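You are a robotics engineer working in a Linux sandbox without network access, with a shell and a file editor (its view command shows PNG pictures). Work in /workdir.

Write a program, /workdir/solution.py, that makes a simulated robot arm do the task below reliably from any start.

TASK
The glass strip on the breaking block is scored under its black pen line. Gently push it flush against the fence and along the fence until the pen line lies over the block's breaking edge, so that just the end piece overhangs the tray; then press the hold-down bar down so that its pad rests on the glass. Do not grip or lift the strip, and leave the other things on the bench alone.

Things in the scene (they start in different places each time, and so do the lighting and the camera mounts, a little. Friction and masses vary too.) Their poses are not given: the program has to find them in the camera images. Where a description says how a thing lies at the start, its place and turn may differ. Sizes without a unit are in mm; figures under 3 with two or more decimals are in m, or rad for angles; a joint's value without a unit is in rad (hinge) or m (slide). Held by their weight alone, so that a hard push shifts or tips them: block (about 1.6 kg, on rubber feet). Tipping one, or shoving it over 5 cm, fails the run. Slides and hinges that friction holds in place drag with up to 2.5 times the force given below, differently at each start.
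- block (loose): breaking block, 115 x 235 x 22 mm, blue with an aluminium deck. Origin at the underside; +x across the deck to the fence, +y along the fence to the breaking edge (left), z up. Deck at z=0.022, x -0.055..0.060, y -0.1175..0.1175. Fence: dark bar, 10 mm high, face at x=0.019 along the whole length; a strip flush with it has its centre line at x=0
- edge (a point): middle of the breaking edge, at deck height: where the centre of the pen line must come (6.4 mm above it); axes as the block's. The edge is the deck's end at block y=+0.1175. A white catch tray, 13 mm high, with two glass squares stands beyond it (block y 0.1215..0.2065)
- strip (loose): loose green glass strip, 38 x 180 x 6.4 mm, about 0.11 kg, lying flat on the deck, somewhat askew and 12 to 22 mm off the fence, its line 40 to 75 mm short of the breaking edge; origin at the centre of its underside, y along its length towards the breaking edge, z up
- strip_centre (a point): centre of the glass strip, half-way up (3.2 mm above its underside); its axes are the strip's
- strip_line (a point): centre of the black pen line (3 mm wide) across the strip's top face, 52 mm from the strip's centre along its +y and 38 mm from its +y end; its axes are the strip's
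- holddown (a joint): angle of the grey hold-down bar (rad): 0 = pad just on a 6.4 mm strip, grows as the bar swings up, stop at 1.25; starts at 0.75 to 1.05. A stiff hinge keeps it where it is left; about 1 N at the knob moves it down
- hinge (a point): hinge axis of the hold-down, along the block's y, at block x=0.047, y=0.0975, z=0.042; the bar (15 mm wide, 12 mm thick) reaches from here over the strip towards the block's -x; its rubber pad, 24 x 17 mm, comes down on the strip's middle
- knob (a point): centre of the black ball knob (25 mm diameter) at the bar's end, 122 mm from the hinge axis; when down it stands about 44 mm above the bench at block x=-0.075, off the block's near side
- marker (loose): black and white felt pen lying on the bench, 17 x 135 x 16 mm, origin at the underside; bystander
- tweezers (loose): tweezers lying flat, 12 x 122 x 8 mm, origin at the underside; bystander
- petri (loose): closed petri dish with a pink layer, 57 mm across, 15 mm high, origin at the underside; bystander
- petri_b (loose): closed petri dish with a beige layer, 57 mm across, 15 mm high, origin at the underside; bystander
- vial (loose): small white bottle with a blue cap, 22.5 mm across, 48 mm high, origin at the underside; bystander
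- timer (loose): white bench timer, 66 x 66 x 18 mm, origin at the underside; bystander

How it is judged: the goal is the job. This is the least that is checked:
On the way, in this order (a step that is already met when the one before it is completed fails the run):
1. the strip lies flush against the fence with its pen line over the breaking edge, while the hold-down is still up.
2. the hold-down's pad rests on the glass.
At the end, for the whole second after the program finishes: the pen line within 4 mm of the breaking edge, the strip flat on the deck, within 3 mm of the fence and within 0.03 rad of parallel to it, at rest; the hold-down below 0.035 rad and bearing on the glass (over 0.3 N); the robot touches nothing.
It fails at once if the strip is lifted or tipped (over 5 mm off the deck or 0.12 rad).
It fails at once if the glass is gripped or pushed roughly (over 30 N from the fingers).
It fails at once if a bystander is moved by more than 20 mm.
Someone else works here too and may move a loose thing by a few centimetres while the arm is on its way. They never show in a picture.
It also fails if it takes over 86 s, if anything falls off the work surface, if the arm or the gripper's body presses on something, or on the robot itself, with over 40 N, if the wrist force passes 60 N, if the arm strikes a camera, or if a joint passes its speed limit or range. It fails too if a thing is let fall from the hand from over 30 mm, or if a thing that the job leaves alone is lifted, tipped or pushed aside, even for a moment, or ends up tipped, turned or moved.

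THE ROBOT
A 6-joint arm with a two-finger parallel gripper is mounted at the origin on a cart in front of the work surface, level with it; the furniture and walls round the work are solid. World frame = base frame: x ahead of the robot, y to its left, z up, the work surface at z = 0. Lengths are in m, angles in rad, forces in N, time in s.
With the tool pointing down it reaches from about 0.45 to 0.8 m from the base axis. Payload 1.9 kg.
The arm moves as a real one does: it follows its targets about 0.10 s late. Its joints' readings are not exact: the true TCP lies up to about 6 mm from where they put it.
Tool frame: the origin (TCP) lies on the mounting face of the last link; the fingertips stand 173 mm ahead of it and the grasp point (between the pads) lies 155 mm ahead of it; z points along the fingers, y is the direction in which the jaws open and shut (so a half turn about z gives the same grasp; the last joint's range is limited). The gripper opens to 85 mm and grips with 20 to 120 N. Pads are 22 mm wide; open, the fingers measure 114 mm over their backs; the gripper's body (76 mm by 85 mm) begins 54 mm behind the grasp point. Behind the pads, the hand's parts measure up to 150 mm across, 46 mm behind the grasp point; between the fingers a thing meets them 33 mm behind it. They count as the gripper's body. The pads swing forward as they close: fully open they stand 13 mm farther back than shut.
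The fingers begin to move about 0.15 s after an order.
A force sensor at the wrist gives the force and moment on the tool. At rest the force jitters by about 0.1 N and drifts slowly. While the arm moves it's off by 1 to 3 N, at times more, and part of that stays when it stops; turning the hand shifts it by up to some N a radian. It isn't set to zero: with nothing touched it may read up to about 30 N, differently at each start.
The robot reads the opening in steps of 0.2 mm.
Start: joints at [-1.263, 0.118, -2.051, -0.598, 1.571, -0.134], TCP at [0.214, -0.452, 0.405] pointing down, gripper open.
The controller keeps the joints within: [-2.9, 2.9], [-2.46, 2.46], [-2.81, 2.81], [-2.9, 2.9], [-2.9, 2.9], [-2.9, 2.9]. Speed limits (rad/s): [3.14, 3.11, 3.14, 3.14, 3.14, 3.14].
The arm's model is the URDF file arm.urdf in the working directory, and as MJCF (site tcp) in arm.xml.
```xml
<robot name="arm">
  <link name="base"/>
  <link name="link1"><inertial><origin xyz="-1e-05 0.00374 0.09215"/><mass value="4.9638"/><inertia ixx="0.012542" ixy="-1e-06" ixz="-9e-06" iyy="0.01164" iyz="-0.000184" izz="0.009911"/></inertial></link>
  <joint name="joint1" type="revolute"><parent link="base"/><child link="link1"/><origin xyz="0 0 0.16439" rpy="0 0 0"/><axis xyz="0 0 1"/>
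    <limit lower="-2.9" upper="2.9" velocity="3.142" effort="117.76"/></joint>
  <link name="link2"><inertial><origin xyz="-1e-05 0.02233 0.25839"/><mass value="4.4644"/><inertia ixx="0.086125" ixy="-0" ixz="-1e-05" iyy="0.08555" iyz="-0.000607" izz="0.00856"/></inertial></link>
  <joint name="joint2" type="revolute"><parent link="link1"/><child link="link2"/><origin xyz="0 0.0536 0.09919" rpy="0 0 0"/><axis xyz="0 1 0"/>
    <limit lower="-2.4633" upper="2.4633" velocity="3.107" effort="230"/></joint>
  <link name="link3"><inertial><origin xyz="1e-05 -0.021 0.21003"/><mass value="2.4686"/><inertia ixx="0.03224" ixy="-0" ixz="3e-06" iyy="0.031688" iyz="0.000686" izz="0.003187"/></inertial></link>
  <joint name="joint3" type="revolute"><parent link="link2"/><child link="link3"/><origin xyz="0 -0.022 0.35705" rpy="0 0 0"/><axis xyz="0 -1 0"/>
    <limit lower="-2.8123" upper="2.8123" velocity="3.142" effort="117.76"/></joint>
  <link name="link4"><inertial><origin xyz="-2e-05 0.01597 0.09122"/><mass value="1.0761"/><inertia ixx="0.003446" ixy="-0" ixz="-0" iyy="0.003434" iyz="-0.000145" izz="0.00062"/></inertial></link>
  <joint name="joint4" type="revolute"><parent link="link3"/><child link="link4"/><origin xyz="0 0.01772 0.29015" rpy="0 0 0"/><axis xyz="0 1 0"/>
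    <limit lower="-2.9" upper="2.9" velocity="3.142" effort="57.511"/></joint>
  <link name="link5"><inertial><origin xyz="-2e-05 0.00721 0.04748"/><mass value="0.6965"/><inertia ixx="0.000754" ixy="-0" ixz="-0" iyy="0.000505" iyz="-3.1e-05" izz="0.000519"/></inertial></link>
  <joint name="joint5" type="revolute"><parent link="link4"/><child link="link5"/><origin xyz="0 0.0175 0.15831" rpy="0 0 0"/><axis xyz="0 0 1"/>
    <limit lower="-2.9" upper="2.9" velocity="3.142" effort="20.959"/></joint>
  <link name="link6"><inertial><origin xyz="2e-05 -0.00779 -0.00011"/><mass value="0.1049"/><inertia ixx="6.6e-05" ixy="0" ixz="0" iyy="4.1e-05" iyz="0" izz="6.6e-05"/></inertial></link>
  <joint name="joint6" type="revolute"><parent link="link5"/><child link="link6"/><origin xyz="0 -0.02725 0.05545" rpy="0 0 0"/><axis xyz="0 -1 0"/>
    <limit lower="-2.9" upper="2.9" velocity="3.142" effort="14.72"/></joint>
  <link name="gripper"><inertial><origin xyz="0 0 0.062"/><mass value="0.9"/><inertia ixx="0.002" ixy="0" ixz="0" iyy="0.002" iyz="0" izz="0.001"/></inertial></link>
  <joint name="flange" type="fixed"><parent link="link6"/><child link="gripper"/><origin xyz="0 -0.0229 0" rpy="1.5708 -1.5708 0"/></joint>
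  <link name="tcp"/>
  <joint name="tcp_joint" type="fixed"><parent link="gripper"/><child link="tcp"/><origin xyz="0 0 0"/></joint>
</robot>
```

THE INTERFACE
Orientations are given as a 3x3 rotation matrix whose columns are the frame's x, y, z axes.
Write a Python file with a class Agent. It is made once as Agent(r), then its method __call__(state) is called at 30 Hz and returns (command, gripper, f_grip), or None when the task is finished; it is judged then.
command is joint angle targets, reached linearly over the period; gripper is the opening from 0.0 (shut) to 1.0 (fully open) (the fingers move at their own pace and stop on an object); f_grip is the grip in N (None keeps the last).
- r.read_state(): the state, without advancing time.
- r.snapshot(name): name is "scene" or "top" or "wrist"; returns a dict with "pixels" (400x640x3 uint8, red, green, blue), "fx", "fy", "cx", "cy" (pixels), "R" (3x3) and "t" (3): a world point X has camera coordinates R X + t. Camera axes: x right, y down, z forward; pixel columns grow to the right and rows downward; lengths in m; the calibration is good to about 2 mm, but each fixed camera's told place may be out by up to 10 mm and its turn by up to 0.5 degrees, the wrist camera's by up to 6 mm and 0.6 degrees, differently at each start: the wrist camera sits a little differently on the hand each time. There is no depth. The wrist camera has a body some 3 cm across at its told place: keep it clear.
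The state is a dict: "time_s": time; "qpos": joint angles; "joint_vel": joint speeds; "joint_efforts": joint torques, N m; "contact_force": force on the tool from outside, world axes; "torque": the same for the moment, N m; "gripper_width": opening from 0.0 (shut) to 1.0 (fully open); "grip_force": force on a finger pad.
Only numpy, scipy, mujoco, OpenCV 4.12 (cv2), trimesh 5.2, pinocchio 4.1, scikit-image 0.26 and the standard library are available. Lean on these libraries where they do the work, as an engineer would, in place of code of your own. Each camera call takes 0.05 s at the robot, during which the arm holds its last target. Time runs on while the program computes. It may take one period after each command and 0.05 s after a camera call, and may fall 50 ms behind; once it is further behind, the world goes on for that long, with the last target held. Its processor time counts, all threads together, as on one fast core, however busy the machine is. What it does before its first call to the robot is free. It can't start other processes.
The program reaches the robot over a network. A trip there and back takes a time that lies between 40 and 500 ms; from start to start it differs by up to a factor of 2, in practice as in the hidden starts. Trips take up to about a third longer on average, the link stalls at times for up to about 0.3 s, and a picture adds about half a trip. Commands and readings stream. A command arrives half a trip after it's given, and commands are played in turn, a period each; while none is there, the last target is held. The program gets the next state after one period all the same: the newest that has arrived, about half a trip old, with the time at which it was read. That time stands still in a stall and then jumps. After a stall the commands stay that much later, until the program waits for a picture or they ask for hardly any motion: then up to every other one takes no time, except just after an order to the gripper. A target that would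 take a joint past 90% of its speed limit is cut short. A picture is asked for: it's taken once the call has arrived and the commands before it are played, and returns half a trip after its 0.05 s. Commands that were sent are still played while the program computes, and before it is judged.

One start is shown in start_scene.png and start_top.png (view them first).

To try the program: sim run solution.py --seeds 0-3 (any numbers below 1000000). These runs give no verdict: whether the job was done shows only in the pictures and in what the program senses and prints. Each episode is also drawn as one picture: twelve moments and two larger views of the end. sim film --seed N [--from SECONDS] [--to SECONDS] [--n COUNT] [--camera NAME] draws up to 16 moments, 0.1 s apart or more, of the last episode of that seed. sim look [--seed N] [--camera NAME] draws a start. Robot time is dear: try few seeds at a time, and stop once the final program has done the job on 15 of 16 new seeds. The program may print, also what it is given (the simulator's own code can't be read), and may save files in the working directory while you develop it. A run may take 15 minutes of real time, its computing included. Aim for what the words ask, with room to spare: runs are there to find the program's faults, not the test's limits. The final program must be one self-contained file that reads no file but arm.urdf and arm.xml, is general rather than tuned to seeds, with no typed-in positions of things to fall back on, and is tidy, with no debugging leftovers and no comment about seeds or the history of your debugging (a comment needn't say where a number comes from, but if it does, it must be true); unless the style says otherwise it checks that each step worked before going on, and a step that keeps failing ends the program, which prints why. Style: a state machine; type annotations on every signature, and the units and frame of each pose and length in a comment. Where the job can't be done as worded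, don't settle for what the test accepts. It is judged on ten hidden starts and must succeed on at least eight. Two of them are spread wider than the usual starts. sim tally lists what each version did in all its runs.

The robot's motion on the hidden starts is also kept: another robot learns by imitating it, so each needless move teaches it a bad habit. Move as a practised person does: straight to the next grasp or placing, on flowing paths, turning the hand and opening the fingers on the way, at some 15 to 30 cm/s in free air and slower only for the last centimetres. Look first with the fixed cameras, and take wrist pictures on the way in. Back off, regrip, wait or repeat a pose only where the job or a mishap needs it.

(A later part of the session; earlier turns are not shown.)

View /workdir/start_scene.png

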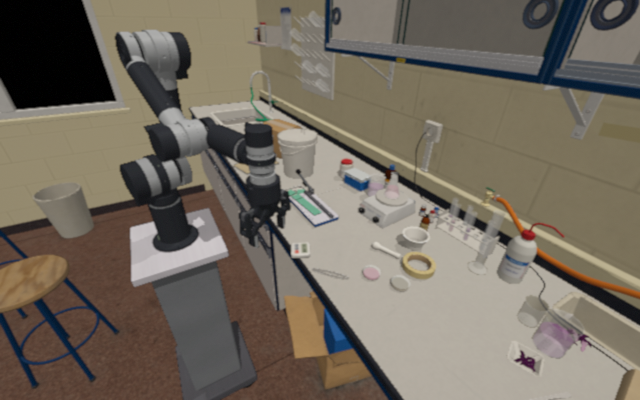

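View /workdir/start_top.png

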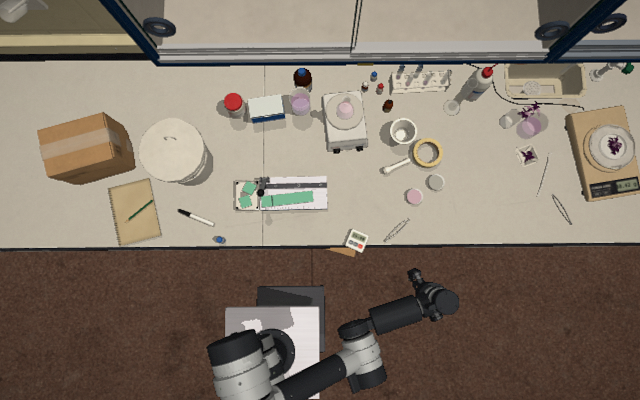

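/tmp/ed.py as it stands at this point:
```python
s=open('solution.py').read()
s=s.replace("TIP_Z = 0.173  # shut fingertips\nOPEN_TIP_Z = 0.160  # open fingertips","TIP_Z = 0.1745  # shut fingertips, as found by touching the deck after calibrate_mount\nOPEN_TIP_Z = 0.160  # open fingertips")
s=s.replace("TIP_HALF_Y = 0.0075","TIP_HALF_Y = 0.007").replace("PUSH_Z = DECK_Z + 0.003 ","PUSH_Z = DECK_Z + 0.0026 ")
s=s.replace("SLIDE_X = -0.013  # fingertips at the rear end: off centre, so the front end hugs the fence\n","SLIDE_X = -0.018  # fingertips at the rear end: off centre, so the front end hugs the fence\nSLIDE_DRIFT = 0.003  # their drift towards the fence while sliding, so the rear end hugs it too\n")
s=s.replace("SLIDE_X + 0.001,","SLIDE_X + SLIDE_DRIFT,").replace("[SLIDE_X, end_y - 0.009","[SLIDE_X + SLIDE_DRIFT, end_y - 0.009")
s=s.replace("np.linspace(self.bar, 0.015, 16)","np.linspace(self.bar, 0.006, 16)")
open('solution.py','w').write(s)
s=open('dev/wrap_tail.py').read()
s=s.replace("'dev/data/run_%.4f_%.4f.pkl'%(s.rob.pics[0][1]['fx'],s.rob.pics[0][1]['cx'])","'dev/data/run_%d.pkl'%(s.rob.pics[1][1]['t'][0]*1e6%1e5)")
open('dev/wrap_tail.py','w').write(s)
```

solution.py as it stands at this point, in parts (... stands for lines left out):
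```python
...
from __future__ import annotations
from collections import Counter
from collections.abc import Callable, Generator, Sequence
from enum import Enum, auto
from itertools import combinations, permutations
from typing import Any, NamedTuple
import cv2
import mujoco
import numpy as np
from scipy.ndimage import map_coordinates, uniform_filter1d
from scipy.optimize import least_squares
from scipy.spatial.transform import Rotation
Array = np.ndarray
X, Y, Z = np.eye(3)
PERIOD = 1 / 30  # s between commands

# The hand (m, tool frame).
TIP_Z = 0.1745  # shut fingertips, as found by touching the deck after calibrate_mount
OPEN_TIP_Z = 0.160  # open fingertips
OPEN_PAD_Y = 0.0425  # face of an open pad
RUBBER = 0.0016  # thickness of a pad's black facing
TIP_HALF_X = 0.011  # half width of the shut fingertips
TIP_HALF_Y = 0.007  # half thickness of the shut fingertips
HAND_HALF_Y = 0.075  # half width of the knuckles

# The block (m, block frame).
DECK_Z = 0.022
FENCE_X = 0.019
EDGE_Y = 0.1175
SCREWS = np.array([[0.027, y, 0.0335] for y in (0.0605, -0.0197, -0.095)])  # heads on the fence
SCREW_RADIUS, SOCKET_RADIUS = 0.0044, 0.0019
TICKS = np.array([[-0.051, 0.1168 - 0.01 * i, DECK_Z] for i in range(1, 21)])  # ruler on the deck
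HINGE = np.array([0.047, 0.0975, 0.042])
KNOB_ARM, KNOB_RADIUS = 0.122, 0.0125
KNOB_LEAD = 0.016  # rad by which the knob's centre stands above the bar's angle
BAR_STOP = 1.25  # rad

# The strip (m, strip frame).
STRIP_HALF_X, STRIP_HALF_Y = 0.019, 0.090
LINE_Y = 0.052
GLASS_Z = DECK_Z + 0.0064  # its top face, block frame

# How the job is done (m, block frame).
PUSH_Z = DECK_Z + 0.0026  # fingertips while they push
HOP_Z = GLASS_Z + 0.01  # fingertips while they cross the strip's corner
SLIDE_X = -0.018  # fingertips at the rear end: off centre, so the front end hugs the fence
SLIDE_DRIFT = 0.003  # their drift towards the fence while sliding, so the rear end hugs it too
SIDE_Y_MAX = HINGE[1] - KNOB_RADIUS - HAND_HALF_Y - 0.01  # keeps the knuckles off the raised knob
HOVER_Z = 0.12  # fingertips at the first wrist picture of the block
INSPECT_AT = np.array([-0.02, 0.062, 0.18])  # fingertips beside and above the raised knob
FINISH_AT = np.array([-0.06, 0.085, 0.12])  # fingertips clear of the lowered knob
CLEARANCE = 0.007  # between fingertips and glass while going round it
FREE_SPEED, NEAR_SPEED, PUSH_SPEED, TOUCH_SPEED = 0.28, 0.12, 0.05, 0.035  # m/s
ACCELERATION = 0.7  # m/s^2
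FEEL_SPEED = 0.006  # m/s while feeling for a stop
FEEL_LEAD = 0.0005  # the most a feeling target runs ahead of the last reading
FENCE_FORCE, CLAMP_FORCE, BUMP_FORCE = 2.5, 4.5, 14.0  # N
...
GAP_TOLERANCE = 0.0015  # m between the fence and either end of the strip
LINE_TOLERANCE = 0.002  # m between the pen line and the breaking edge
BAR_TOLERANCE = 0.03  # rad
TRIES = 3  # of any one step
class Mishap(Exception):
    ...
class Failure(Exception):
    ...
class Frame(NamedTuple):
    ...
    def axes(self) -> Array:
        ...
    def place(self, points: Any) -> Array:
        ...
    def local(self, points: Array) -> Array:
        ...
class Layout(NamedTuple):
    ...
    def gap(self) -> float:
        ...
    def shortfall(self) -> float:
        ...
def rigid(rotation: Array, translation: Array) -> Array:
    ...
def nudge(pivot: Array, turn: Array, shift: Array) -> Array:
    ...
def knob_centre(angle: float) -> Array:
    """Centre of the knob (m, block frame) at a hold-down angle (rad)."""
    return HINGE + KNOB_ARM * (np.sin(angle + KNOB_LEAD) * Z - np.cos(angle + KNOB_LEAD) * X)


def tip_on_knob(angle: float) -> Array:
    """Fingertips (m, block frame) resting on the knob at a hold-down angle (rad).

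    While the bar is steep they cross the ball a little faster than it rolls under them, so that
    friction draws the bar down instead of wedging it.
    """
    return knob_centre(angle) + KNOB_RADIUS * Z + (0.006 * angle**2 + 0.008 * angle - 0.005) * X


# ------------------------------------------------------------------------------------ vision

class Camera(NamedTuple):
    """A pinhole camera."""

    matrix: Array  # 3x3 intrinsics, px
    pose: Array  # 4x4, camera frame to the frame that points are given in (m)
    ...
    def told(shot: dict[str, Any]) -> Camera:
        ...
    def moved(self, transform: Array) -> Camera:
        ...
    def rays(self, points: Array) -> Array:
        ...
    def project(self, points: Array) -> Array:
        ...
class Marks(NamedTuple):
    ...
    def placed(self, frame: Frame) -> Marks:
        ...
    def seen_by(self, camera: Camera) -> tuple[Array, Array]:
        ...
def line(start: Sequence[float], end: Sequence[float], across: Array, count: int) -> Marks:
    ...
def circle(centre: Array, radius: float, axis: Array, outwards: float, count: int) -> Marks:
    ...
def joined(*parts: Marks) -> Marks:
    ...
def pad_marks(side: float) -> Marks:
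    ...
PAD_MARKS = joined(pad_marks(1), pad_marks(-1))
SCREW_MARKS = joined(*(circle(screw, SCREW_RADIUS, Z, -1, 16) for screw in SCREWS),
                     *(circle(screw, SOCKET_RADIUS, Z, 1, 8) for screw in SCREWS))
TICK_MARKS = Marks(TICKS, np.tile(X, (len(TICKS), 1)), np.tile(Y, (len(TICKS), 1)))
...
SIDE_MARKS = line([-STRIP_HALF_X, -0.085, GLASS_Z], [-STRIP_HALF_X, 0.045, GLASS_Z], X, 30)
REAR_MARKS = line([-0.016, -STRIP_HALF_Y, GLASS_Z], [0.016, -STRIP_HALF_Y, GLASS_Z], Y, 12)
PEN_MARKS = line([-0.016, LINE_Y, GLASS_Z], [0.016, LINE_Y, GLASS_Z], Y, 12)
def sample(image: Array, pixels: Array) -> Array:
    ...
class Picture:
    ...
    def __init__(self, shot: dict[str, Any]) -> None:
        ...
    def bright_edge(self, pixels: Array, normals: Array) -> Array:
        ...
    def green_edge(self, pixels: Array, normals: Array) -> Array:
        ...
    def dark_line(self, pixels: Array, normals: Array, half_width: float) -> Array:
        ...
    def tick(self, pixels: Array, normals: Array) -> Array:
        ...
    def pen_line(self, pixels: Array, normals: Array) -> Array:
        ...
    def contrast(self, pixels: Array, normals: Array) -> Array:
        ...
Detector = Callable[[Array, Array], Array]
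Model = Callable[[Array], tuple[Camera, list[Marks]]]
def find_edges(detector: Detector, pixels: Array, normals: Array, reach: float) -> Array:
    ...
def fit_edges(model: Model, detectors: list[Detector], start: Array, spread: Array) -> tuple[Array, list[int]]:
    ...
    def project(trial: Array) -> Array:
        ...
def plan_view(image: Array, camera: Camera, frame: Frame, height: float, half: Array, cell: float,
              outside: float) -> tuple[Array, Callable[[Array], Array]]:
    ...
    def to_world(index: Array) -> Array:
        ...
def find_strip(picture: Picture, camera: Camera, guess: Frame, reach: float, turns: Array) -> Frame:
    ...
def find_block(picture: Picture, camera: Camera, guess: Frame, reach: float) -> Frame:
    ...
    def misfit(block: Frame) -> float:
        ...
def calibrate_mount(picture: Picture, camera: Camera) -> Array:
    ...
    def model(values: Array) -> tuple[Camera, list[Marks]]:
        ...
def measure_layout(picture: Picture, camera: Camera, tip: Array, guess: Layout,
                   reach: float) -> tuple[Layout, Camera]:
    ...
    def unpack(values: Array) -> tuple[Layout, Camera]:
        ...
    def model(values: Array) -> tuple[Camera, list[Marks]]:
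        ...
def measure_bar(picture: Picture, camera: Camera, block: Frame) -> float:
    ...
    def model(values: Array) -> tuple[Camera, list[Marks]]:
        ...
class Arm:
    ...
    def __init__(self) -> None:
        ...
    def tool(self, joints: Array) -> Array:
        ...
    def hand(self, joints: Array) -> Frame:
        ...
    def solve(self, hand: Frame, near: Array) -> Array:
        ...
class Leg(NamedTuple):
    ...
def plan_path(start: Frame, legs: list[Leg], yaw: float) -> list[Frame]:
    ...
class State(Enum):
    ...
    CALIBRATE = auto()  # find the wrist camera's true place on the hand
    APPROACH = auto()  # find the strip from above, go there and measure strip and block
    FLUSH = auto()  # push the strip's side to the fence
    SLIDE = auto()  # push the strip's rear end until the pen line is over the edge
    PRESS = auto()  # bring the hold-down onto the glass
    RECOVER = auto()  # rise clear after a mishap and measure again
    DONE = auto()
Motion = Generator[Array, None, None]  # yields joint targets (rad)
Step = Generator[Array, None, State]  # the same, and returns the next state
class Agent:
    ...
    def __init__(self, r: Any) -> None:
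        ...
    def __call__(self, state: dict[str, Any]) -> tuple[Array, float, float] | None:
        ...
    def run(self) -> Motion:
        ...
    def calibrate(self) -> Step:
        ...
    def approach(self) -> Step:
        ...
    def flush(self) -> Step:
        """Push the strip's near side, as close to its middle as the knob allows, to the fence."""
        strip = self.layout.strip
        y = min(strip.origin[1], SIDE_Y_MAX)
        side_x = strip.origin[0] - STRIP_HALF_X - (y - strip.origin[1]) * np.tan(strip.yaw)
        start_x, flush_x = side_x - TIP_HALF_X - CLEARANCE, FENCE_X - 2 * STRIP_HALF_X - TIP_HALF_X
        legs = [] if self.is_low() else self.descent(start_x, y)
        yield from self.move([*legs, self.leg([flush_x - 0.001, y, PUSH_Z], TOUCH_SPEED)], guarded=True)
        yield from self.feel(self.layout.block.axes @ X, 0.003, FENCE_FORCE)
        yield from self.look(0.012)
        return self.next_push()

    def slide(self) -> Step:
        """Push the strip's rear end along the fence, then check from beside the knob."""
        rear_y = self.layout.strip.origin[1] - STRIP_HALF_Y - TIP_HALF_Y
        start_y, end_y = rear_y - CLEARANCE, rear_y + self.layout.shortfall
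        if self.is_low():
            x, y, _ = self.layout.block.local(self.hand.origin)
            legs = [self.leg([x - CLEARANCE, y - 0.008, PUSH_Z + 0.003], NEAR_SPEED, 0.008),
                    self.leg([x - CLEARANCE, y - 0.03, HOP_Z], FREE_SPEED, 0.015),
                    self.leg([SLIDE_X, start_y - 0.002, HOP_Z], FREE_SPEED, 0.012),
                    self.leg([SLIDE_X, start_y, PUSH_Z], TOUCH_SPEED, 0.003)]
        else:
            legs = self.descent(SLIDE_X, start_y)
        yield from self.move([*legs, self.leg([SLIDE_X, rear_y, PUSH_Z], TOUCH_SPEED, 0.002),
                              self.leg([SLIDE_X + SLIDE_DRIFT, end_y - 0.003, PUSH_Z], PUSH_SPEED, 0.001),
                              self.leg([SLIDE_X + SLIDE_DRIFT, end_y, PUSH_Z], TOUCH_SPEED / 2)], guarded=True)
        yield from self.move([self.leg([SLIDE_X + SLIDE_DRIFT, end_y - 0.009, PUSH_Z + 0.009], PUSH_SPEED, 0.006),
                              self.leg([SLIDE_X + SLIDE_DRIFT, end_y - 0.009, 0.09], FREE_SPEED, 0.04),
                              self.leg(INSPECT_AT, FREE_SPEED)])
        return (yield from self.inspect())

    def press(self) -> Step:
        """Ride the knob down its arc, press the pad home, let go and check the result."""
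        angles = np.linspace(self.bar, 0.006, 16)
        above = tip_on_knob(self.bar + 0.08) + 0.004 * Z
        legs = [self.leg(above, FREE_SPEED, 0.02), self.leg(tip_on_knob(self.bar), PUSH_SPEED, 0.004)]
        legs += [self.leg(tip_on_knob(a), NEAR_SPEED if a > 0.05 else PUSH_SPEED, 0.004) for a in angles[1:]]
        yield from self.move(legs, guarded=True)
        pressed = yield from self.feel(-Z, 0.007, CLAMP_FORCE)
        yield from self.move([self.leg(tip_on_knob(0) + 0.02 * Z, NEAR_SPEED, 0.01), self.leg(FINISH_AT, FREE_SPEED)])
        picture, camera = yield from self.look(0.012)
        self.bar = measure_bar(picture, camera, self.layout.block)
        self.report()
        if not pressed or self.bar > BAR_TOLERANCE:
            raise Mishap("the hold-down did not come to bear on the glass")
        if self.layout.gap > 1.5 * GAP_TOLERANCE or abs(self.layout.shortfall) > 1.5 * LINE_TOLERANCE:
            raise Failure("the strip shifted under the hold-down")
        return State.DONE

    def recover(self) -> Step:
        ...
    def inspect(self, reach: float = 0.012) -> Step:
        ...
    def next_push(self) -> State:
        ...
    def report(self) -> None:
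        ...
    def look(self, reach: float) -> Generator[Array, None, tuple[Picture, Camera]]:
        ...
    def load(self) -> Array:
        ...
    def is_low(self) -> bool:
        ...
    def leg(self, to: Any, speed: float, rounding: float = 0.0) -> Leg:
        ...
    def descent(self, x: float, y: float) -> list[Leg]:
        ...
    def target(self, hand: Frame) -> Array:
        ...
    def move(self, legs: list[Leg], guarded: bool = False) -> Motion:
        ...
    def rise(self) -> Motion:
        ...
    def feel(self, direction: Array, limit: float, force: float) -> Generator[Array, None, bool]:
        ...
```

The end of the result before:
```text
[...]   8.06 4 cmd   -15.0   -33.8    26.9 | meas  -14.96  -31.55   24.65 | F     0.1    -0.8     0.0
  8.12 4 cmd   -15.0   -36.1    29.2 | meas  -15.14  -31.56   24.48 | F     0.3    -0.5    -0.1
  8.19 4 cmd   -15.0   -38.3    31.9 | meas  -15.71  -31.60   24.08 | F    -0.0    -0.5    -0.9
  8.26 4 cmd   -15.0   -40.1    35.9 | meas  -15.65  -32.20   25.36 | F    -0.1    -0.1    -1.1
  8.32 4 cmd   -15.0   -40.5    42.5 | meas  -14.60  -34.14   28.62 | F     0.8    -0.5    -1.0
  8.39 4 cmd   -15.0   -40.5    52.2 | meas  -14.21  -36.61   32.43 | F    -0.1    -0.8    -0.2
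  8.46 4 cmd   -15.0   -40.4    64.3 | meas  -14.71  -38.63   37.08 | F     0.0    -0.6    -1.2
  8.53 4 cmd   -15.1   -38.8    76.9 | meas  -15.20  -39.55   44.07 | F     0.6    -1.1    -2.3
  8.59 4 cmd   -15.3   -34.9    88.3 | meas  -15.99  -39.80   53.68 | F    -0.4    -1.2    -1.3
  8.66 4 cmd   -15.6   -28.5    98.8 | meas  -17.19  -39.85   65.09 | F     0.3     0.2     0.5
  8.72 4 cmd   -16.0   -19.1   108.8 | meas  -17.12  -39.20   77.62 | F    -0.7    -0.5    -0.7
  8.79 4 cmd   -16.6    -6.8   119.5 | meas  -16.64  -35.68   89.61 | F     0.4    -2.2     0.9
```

```bash
cd /workdir; cat > dev/side.py <<'E'
import pickle,sys,numpy as np
sys.path.insert(0,'.')
from solution import *
arm=Arm()
for f in sys.argv[1:]:
    pics,log=pickle.load(open(f,'rb')); b=[l[3] for l in log if l[4]==4][0]; B=Frame(*b)
    L=[l for l in log if l[4]==3]+[l for l in log if l[4]==4][:3]
    P=np.array([1e3*B.local(arm.hand(l[0]['qpos']).origin) for l in L]); F=np.array([(l[0]['contact_force']-l[2])@B.axes for l in L]); T=np.array([l[0]['time_s'] for l in L])
    i0=np.argmax(P[:,2]<26.5); print(f,'min z %.2f'%P[:,2].min())
    for x in (-46,-42,-38,-34,-31,-30.3,-30,-29.7,-29.4,-29.1,-28.8):
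        i=i0+np.argmax(P[i0:,0]>x)
        if i>i0: print('   %.2f x %.1f z %.2f F %.1f %.1f'%(T[i],P[i,0],P[i,2],F[i-1:i+2,0].mean(),F[i-1:i+2,2].mean()),end=' |')
    print('   end x %.2f z %.2f'%(P[-1,0],P[-1,2]),F[-1].round(1))
E
python dev/side.py dev/data/run_{2650,8173,27845,40392,22454,23187}.pkl | tr '|' '\n'
```

```text
dev/data/run_2650.pkl min z 23.54
   4.64 x -45.9 z 23.97 F -0.4 0.3 
   4.74 x -41.1 z 25.01 F -0.4 0.6 
   4.84 x -37.4 z 25.15 F -0.2 -0.1 
   4.94 x -33.9 z 25.05 F -0.5 0.3 
   5.08 x -30.6 z 24.94 F -0.4 0.3 
   5.14 x -30.2 z 24.83 F -0.8 0.3 
   5.28 x -30.0 z 24.76 F -0.9 0.4 
   5.41 x -29.7 z 24.73 F -1.9 0.9 
   end x -29.45 z 24.60 [-6.  -0.1  3.8]
dev/data/run_8173.pkl min z 24.57
   4.27 x -45.6 z 25.69 F -0.1 -0.0 
   4.37 x -41.9 z 25.84 F 0.1 0.1 
   4.50 x -37.4 z 25.56 F -0.6 1.0 
   4.60 x -33.9 z 25.48 F -1.4 2.5 
   4.70 x -31.0 z 25.47 F -1.1 2.6 
   4.77 x -30.1 z 25.44 F -1.5 3.1 
   4.80 x -30.0 z 25.40 F -1.7 2.9 
   5.03 x -29.6 z 24.93 F -0.3 0.1 
   5.53 x -29.4 z 24.88 F -4.1 1.2 
   end x -29.34 z 24.88 [-4.5 -0.2  0.9]
dev/data/run_27845.pkl min z 24.50
   4.24 x -44.5 z 25.37 F -0.4 -0.3 
   4.31 x -41.6 z 25.69 F 0.3 -0.3 
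   4.41 x -37.9 z 25.77 F -0.2 0.5 
   4.54 x -33.2 z 25.61 F -0.3 2.3 
   4.64 x -30.6 z 25.59 F -0.3 3.2 
   4.67 x -30.2 z 25.58 F -0.3 3.4 
   4.71 x -30.0 z 25.55 F -0.5 3.8 
   4.84 x -29.6 z 25.43 F -1.0 5.5 
   4.91 x -29.3 z 25.44 F -1.6 5.9 
   5.18 x -28.9 z 25.31 F -5.4 9.0 
   end x -28.94 z 25.32 [-5.9  0.3  9.5]
dev/data/run_40392.pkl min z 23.94
   4.18 x -45.7 z 24.77 F 0.1 0.2 
   4.28 x -41.4 z 25.50 F -0.4 -0.0 
   4.38 x -37.5 z 25.46 F -0.5 0.3 
   4.48 x -33.7 z 25.30 F -0.5 0.9 
   4.58 x -30.9 z 25.28 F -0.5 1.4 
   4.65 x -30.3 z 25.16 F -0.2 0.4 
   4.78 x -29.9 z 24.86 F -0.5 0.4 
   4.95 x -29.7 z 24.83 F -1.6 0.8 
   end x -29.43 z 24.75 [-4.6  0.2  2.1]
dev/data/run_22454.pkl min z 23.75
   4.07 x -45.5 z 25.14 F -0.1 -0.4 
   4.17 x -41.8 z 25.26 F -0.4 -0.1 
   4.30 x -37.2 z 25.05 F -0.9 0.6 
   4.40 x -33.8 z 24.94 F -0.5 0.1 
   4.53 x -30.5 z 24.90 F -0.6 0.2 
   4.57 x -30.3 z 24.87 F -0.4 0.3 
   4.67 x -30.0 z 24.75 F -0.6 0.3 
   4.90 x -29.7 z 24.67 F -3.0 1.6 
   end x -29.44 z 24.63 [-5.2  0.5  2.7]
dev/data/run_23187.pkl min z 24.56
   4.55 x -45.2 z 25.83 F -0.8 0.2 
   4.65 x -41.6 z 25.73 F -1.0 1.2 
   4.78 x -36.9 z 25.66 F -1.1 2.2 
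   4.88 x -33.5 z 25.60 F -0.9 3.0 
   4.98 x -30.8 z 25.57 F -0.9 3.3 
   5.02 x -30.3 z 25.57 F -1.3 3.7 
   5.05 x -30.0 z 25.56 F -1.6 4.2 
   5.18 x -29.6 z 25.50 F -2.3 5.3 
   5.25 x -29.3 z 25.52 F -2.0 5.0 
   5.35 x -29.1 z 25.49 F -3.4 6.1 
   end x -28.90 z 25.39 [-6.5 -0.5  8.8]
```

```bash
cd /workdir; cat > /tmp/ed.py <<'E'
s=open('solution.py').read()
a=s.index("    While the bar is steep"); b=s.index("# ------------------------------------------------------------------------------------ vision")
s=s[:a]+'''    Pressing a steep bar from straight above would wedge it, so they start behind the ball, on their
    rounded corner, and come over its top as the bar levels out.
    """
    behind = 0.002 + 0.017 * angle
    round_corner = max(0.0, behind - (TIP_HALF_X - TIP_CORNER))
    above = np.sqrt((KNOB_RADIUS + TIP_CORNER)**2 - round_corner**2) - TIP_CORNER
    return knob_centre(angle) + behind * X + above * Z


'''+s[b:]
s=s.replace("TIP_HALF_Y =","TIP_CORNER = 0.005  # radius of the pads' corners at both ends of that width\nTIP_HALF_Y =",1)
s=s.replace("PUSH_Z = DECK_Z + 0.0026  # fingertips while they push\n","PUSH_Z = DECK_Z + 0.0025  # fingertips at the strip's rear end\nSIDE_Z = DECK_Z + 0.0013  # and at its side: lower, or their rounded corner rides onto the glass\n")
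s=s.replace('''        legs = [] if self.is_low() else self.descent(start_x, y)
        yield from self.move([*legs, self.leg([flush_x - 0.001, y, PUSH_Z], TOUCH_SPEED)], guarded=True)
''','''        legs = [self.leg([flush_x - 0.001, y, SIDE_Z], TOUCH_SPEED)]
        if not self.is_low():
            touch_x = min(start_x + CLEARANCE, flush_x - 0.002)
            legs = [*self.descent(start_x, y), self.leg([touch_x, y, SIDE_Z], TOUCH_SPEED, 0.002), *legs]
        yield from self.move(legs, guarded=True)
''')
s=s.replace("self.leg([x - CLEARANCE, y - 0.008, PUSH_Z + 0.003], NEAR_SPEED, 0.008)","self.leg([x - CLEARANCE, y - 0.006, GLASS_Z], NEAR_SPEED, 0.006)")
s=s.replace("np.linspace(self.bar, 0.006, 16)","np.linspace(self.bar, 0, 16)")
s=s.replace("tip_on_knob(self.bar + 0.08) + 0.004 * Z","tip_on_knob(self.bar + 0.06) + 0.005 * Z")
open('solution.py','w').write(s)
E
python /tmp/ed.py; cat solution.py dev/wrap_tail.py > dev/logged.py; sim run dev/logged.py --seeds 10-14 | tee /tmp/out; cat > dev/summ.py <<'E'
import pickle,sys,re,numpy as np
sys.path.insert(0,'.')
from solution import *
arm=Arm()
for f in re.findall(r'dev/data/run_\d+.pkl',open(sys.argv[1]).read()):
    pics,log=pickle.load(open(f,'rb')); out=f
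    for n,name in ((3,'flush'),(4,'slide'),(5,'press')):
        L=[l for l in log if l[4]==n]; B=Frame(*[l[3] for l in log if l[4]==max(n,4)][0])
        P=np.array([1e3*B.local(arm.hand(l[0]['qpos']).origin) for l in L]); F=np.array([(l[0]['contact_force']-l[2])@B.axes for l in L]); M=np.linalg.norm(F,axis=1)
        if n==3: k=(P[:,0]>-45)&(P[:,0]<-30.5)&(P[:,2]<28); out+=f' | flush minz {P[:,2].min():.1f} push z {P[k,2].max():.1f} F {M[k].max():.1f} end {M[-1]:.1f}'
        if n==4: k=(P[:,0]>-22)&(P[:,2]<27); out+=f' | slide minz {P[:,2].min():.1f} F {M[k].max():.1f} hold {M[:4].max():.1f}'
        if n==5: k=(P[:,2]>60)&(np.arange(len(P))<P[:,2].argmin()); out+=f' | arc F {M[k].max():.1f} at z {P[k,2][M[k].argmax()]:.0f}, final {M[~k].max():.1f} z {P[:,2].min():.1f}'
    print(out)
E
python dev/summ.py /tmp/out
```

```text
seed 10: ran (15.43 s, 0.05 s of it while the program computed)
  peaks (forces smoothed over 0.04 s; joint_speed as a share of its limit): {'wrist_N': 6.36, 'joint_speed': 0.21}
  printed:
         block [ 0.5623 -0.2436  0.002 ] -0.2026 strip [-0.0167 -0.0042] 0.0702 tip [-0.0415 -0.0127  0.118 ] tilt [-0.0066 -0.0024 -0.    ]
      2.4 s: gap to fence 23.1 mm, line short of edge 69.8 mm, hold-down 1.250 rad
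         block [ 0.5619 -0.2425  0.0018] -0.202 strip [ 0.0003 -0.0054] 0.0014 tip [-0.0293 -0.0051  0.0235] tilt [-0.005  -0.0006  0.    ]
      5.0 s: gap to fence -0.1 mm, line short of edge 70.9 mm, hold-down 1.250 rad
         block [ 0.5633 -0.2444  0.003 ] -0.2019 strip [0.0003 0.0657] 0.0013 tip [-0.0218  0.0636  0.1788] tilt [-0.0091  0.0003  0.    ]
      9.8 s: gap to fence -0.1 mm, line short of edge -0.2 mm, hold-down 0.858 rad
         block [ 0.5631 -0.243   0.0028] -0.2022 strip [0.0002 0.0657] 0.0014 tip [-0.0596  0.0837  0.1202] tilt [-0.0043  0.0033  0.    ]
     13.8 s: gap to fence -0.0 mm, line short of edge -0.2 mm, hold-down 0.007 rad
    Done.
    dev/data/run_22454.pkl [ 0.0034 -0.003  -0.0032] [-0.0013  0.0044  0.0019]
seed 11: ran (14.9 s, 0.05 s of it while the program computed)
  peaks (forces smoothed over 0.04 s; joint_speed as a share of its limit): {'wrist_N': 6.96, 'joint_speed': 0.25}
  printed:
         block [ 0.5358 -0.0137  0.0022] -0.275 strip [-0.0204  0.0235] -0.0737 tip [-0.0571  0.0062  0.1178] tilt [-0.0092  0.0015  0.    ]
      2.9 s: gap to fence 27.0 mm, line short of edge 42.2 mm, hold-down 1.250 rad
         block [ 0.5352 -0.0127  0.0015] -0.2749 strip [0.0003 0.0249] 0.0001 tip [-0.0292 -0.0008  0.0239] tilt [-0.0087  0.0032 -0.    ]
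      5.4 s: gap to fence -0.3 mm, line short of edge 40.6 mm, hold-down 1.250 rad
         block [ 0.5365 -0.0146  0.0029] -0.2745 strip [0.0002 0.0656] -0.0003 tip [-0.0217  0.0635  0.1786] tilt [-0.0115 -0.0002  0.    ]
      9.5 s: gap to fence -0.2 mm, line short of edge -0.1 mm, hold-down 1.014 rad
         block [ 0.5362 -0.0134  0.0031] -0.2753 strip [0.0001 0.0657] 0.0005 tip [-0.0594  0.0839  0.1198] tilt [-0.0096  0.0047  0.    ]
     13.4 s: gap to fence -0.0 mm, line short of edge -0.2 mm, hold-down 0.002 rad
    Done.
    dev/data/run_23187.pkl [-0.0006 -0.0042 -0.0028] [ 0.     -0.0064 -0.0039]
seed 12: ran (15.9 s, 0.05 s of it while the program computed)
  peaks (forces smoothed over 0.04 s; joint_speed as a share of its limit): {'wrist_N': 6.71, 'joint_speed': 0.35}
  printed:
         block [ 0.464  -0.0162  0.0014] -0.1868 strip [-0.0183 -0.0008] -0.0755 tip [-0.0417 -0.005   0.1186] tilt [-0.0106  0.0018  0.    ]
      2.8 s: gap to fence 25.2 mm, line short of edge 66.5 mm, hold-down 1.250 rad
         block [ 0.4636 -0.015   0.001 ] -0.1869 strip [0.0003 0.0004] 0.0012 tip [-0.0292 -0.002   0.0237] tilt [-0.0091  0.0011  0.    ]
      5.5 s: gap to fence -0.1 mm, line short of edge 65.1 mm, hold-down 1.250 rad
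         block [ 0.4649 -0.0172  0.0031] -0.1846 strip [0.0002 0.0659] 0.0026 tip [-0.0215  0.064   0.1779] tilt [-0.0153  0.0023  0.    ]
     10.2 s: gap to fence -0.0 mm, line short of edge -0.4 mm, hold-down 1.006 rad
         block [ 0.4647 -0.0151  0.0021] -0.1852 strip [0.0002 0.0659] 0.0011 tip [-0.0595  0.083   0.121 ] tilt [-0.0071  0.0056 -0.    ]
     14.4 s: gap to fence -0.1 mm, line short of edge -0.4 mm, hold-down 0.011 rad
    Done.
    dev/data/run_12112.pkl [-0.0001  0.0006  0.0046] [-0.0006  0.0048 -0.0012]
seed 13: ran (15.18 s, 0.05 s of it while the program computed)
  peaks (forces smoothed over 0.04 s; joint_speed as a share of its limit): {'wrist_N': 7.1, 'joint_speed': 0.31}
  printed:
         block [ 0.5047 -0.0295  0.0019] -0.1374 strip [-0.021   0.0242] -0.0971 tip [-0.0358  0.0213  0.1181] tilt [-0.0088  0.0021 -0.    ]
      2.8 s: gap to fence 29.8 mm, line short of edge 41.5 mm, hold-down 1.250 rad
         block [ 0.5041 -0.0286  0.0014] -0.1372 strip [0.0003 0.0252] -0.0007 tip [-0.0292 -0.0008  0.0239] tilt [-0.0084  0.0017  0.    ]
      5.4 s: gap to fence -0.2 mm, line short of edge 40.3 mm, hold-down 1.250 rad
         block [ 0.5052 -0.0305  0.0032] -0.1374 strip [0.0001 0.0657] -0.0009 tip [-0.0213  0.0638  0.1782] tilt [-0.0127  0.0018 -0.    ]
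      9.5 s: gap to fence 0.0 mm, line short of edge -0.2 mm, hold-down 1.009 rad
         block [ 0.5049 -0.0288  0.0025] -0.1383 strip [-0.0002  0.0657] -0.0009 tip [-0.0596  0.0832  0.1207] tilt [-0.0067  0.0047  0.    ]
     13.7 s: gap to fence 0.2 mm, line short of edge -0.2 mm, hold-down 0.008 rad
    Done.
    dev/data/run_48857.pkl [-0.0022 -0.0019  0.0031] [-0.0067 -0.0041 -0.0023]
seed 14: ran (14.51 s, 0.06 s of it while the program computed)
  peaks (forces smoothed over 0.04 s; joint_speed as a share of its limit): {'wrist_N': 9.66, 'joint_speed': 0.29}
  printed:
         block [ 0.5125 -0.0561  0.0019] 0.2207 strip [-0.0153  0.0102] 0.0433 tip [-0.0387  0.0105  0.1181] tilt [-0.0025 -0.0058 -0.    ]
      2.7 s: gap to fence 19.2 mm, line short of edge 55.3 mm, hold-down 1.250 rad
         block [ 0.5113 -0.0554  0.0014] 0.2213 strip [0.0002 0.0111] 0.0016 tip [-0.0291 -0.0009  0.0239] tilt [-0.0014 -0.0035  0.    ]
      4.9 s: gap to fence -0.1 mm, line short of edge 54.4 mm, hold-down 1.250 rad
         block [ 0.5133 -0.0563  0.0026] 0.2204 strip [0.0003 0.0655] -0.0002 tip [-0.0218  0.0633  0.1788] tilt [-0.0045 -0.0047 -0.    ]
      9.3 s: gap to fence -0.2 mm, line short of edge 0.0 mm, hold-down 0.868 rad
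         block [ 0.5124 -0.0556  0.0025] 0.2203 strip [-0.      0.0655] 0.0042 tip [-0.0593  0.0841  0.1201] tilt [-0.0038  0.0009 -0.    ]
     13.0 s: gap to fence 0.4 mm, line short of edge -0.0 mm, hold-down 0.003 rad
    Done.
    dev/data/run_46654.pkl [-0.0019 -0.0033  0.0008] [-0.0028  0.0049  0.0013]
seed 10 drawn, picture: /workdir/pics/film_17_10.png
seed 11 drawn, picture: /workdir/pics/film_17_11.png
seed 12 drawn, picture: /workdir/pics/film_17_12.png
seed 13 drawn, picture: /workdir/pics/film_17_13.png
seed 14 drawn, picture: /workdir/pics/film_17_14.png
5 run
dev/data/run_22454.pkl | flush minz 23.1 push z 24.0 F 1.5 end 4.1 | slide minz 22.4 F 1.7 hold 6.1 | arc F 2.9 at z 132, final 6.8 z 55.6
dev/data/run_23187.pkl | flush minz 23.8 push z 24.4 F 1.7 end 4.2 | slide minz 23.7 F 1.2 hold 7.0 | arc F 5.4 at z 153, final 6.3 z 55.6
dev/data/run_12112.pkl | flush minz 22.5 push z 23.6 F 1.1 end 3.6 | slide minz 23.6 F 1.5 hold 4.7 | arc F 5.9 at z 152, final 7.3 z 54.8
dev/data/run_48857.pkl | flush minz 23.8 push z 24.3 F 1.3 end 4.7 | slide minz 23.7 F 2.6 hold 7.5 | arc F 4.2 at z 153, final 7.0 z 54.9
dev/data/run_46654.pkl | flush minz 23.8 push z 24.6 F 1.8 end 4.6 | slide minz 22.8 F 2.6 hold 7.3 | arc F 5.7 at z 144, final 9.8 z 55.2
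```

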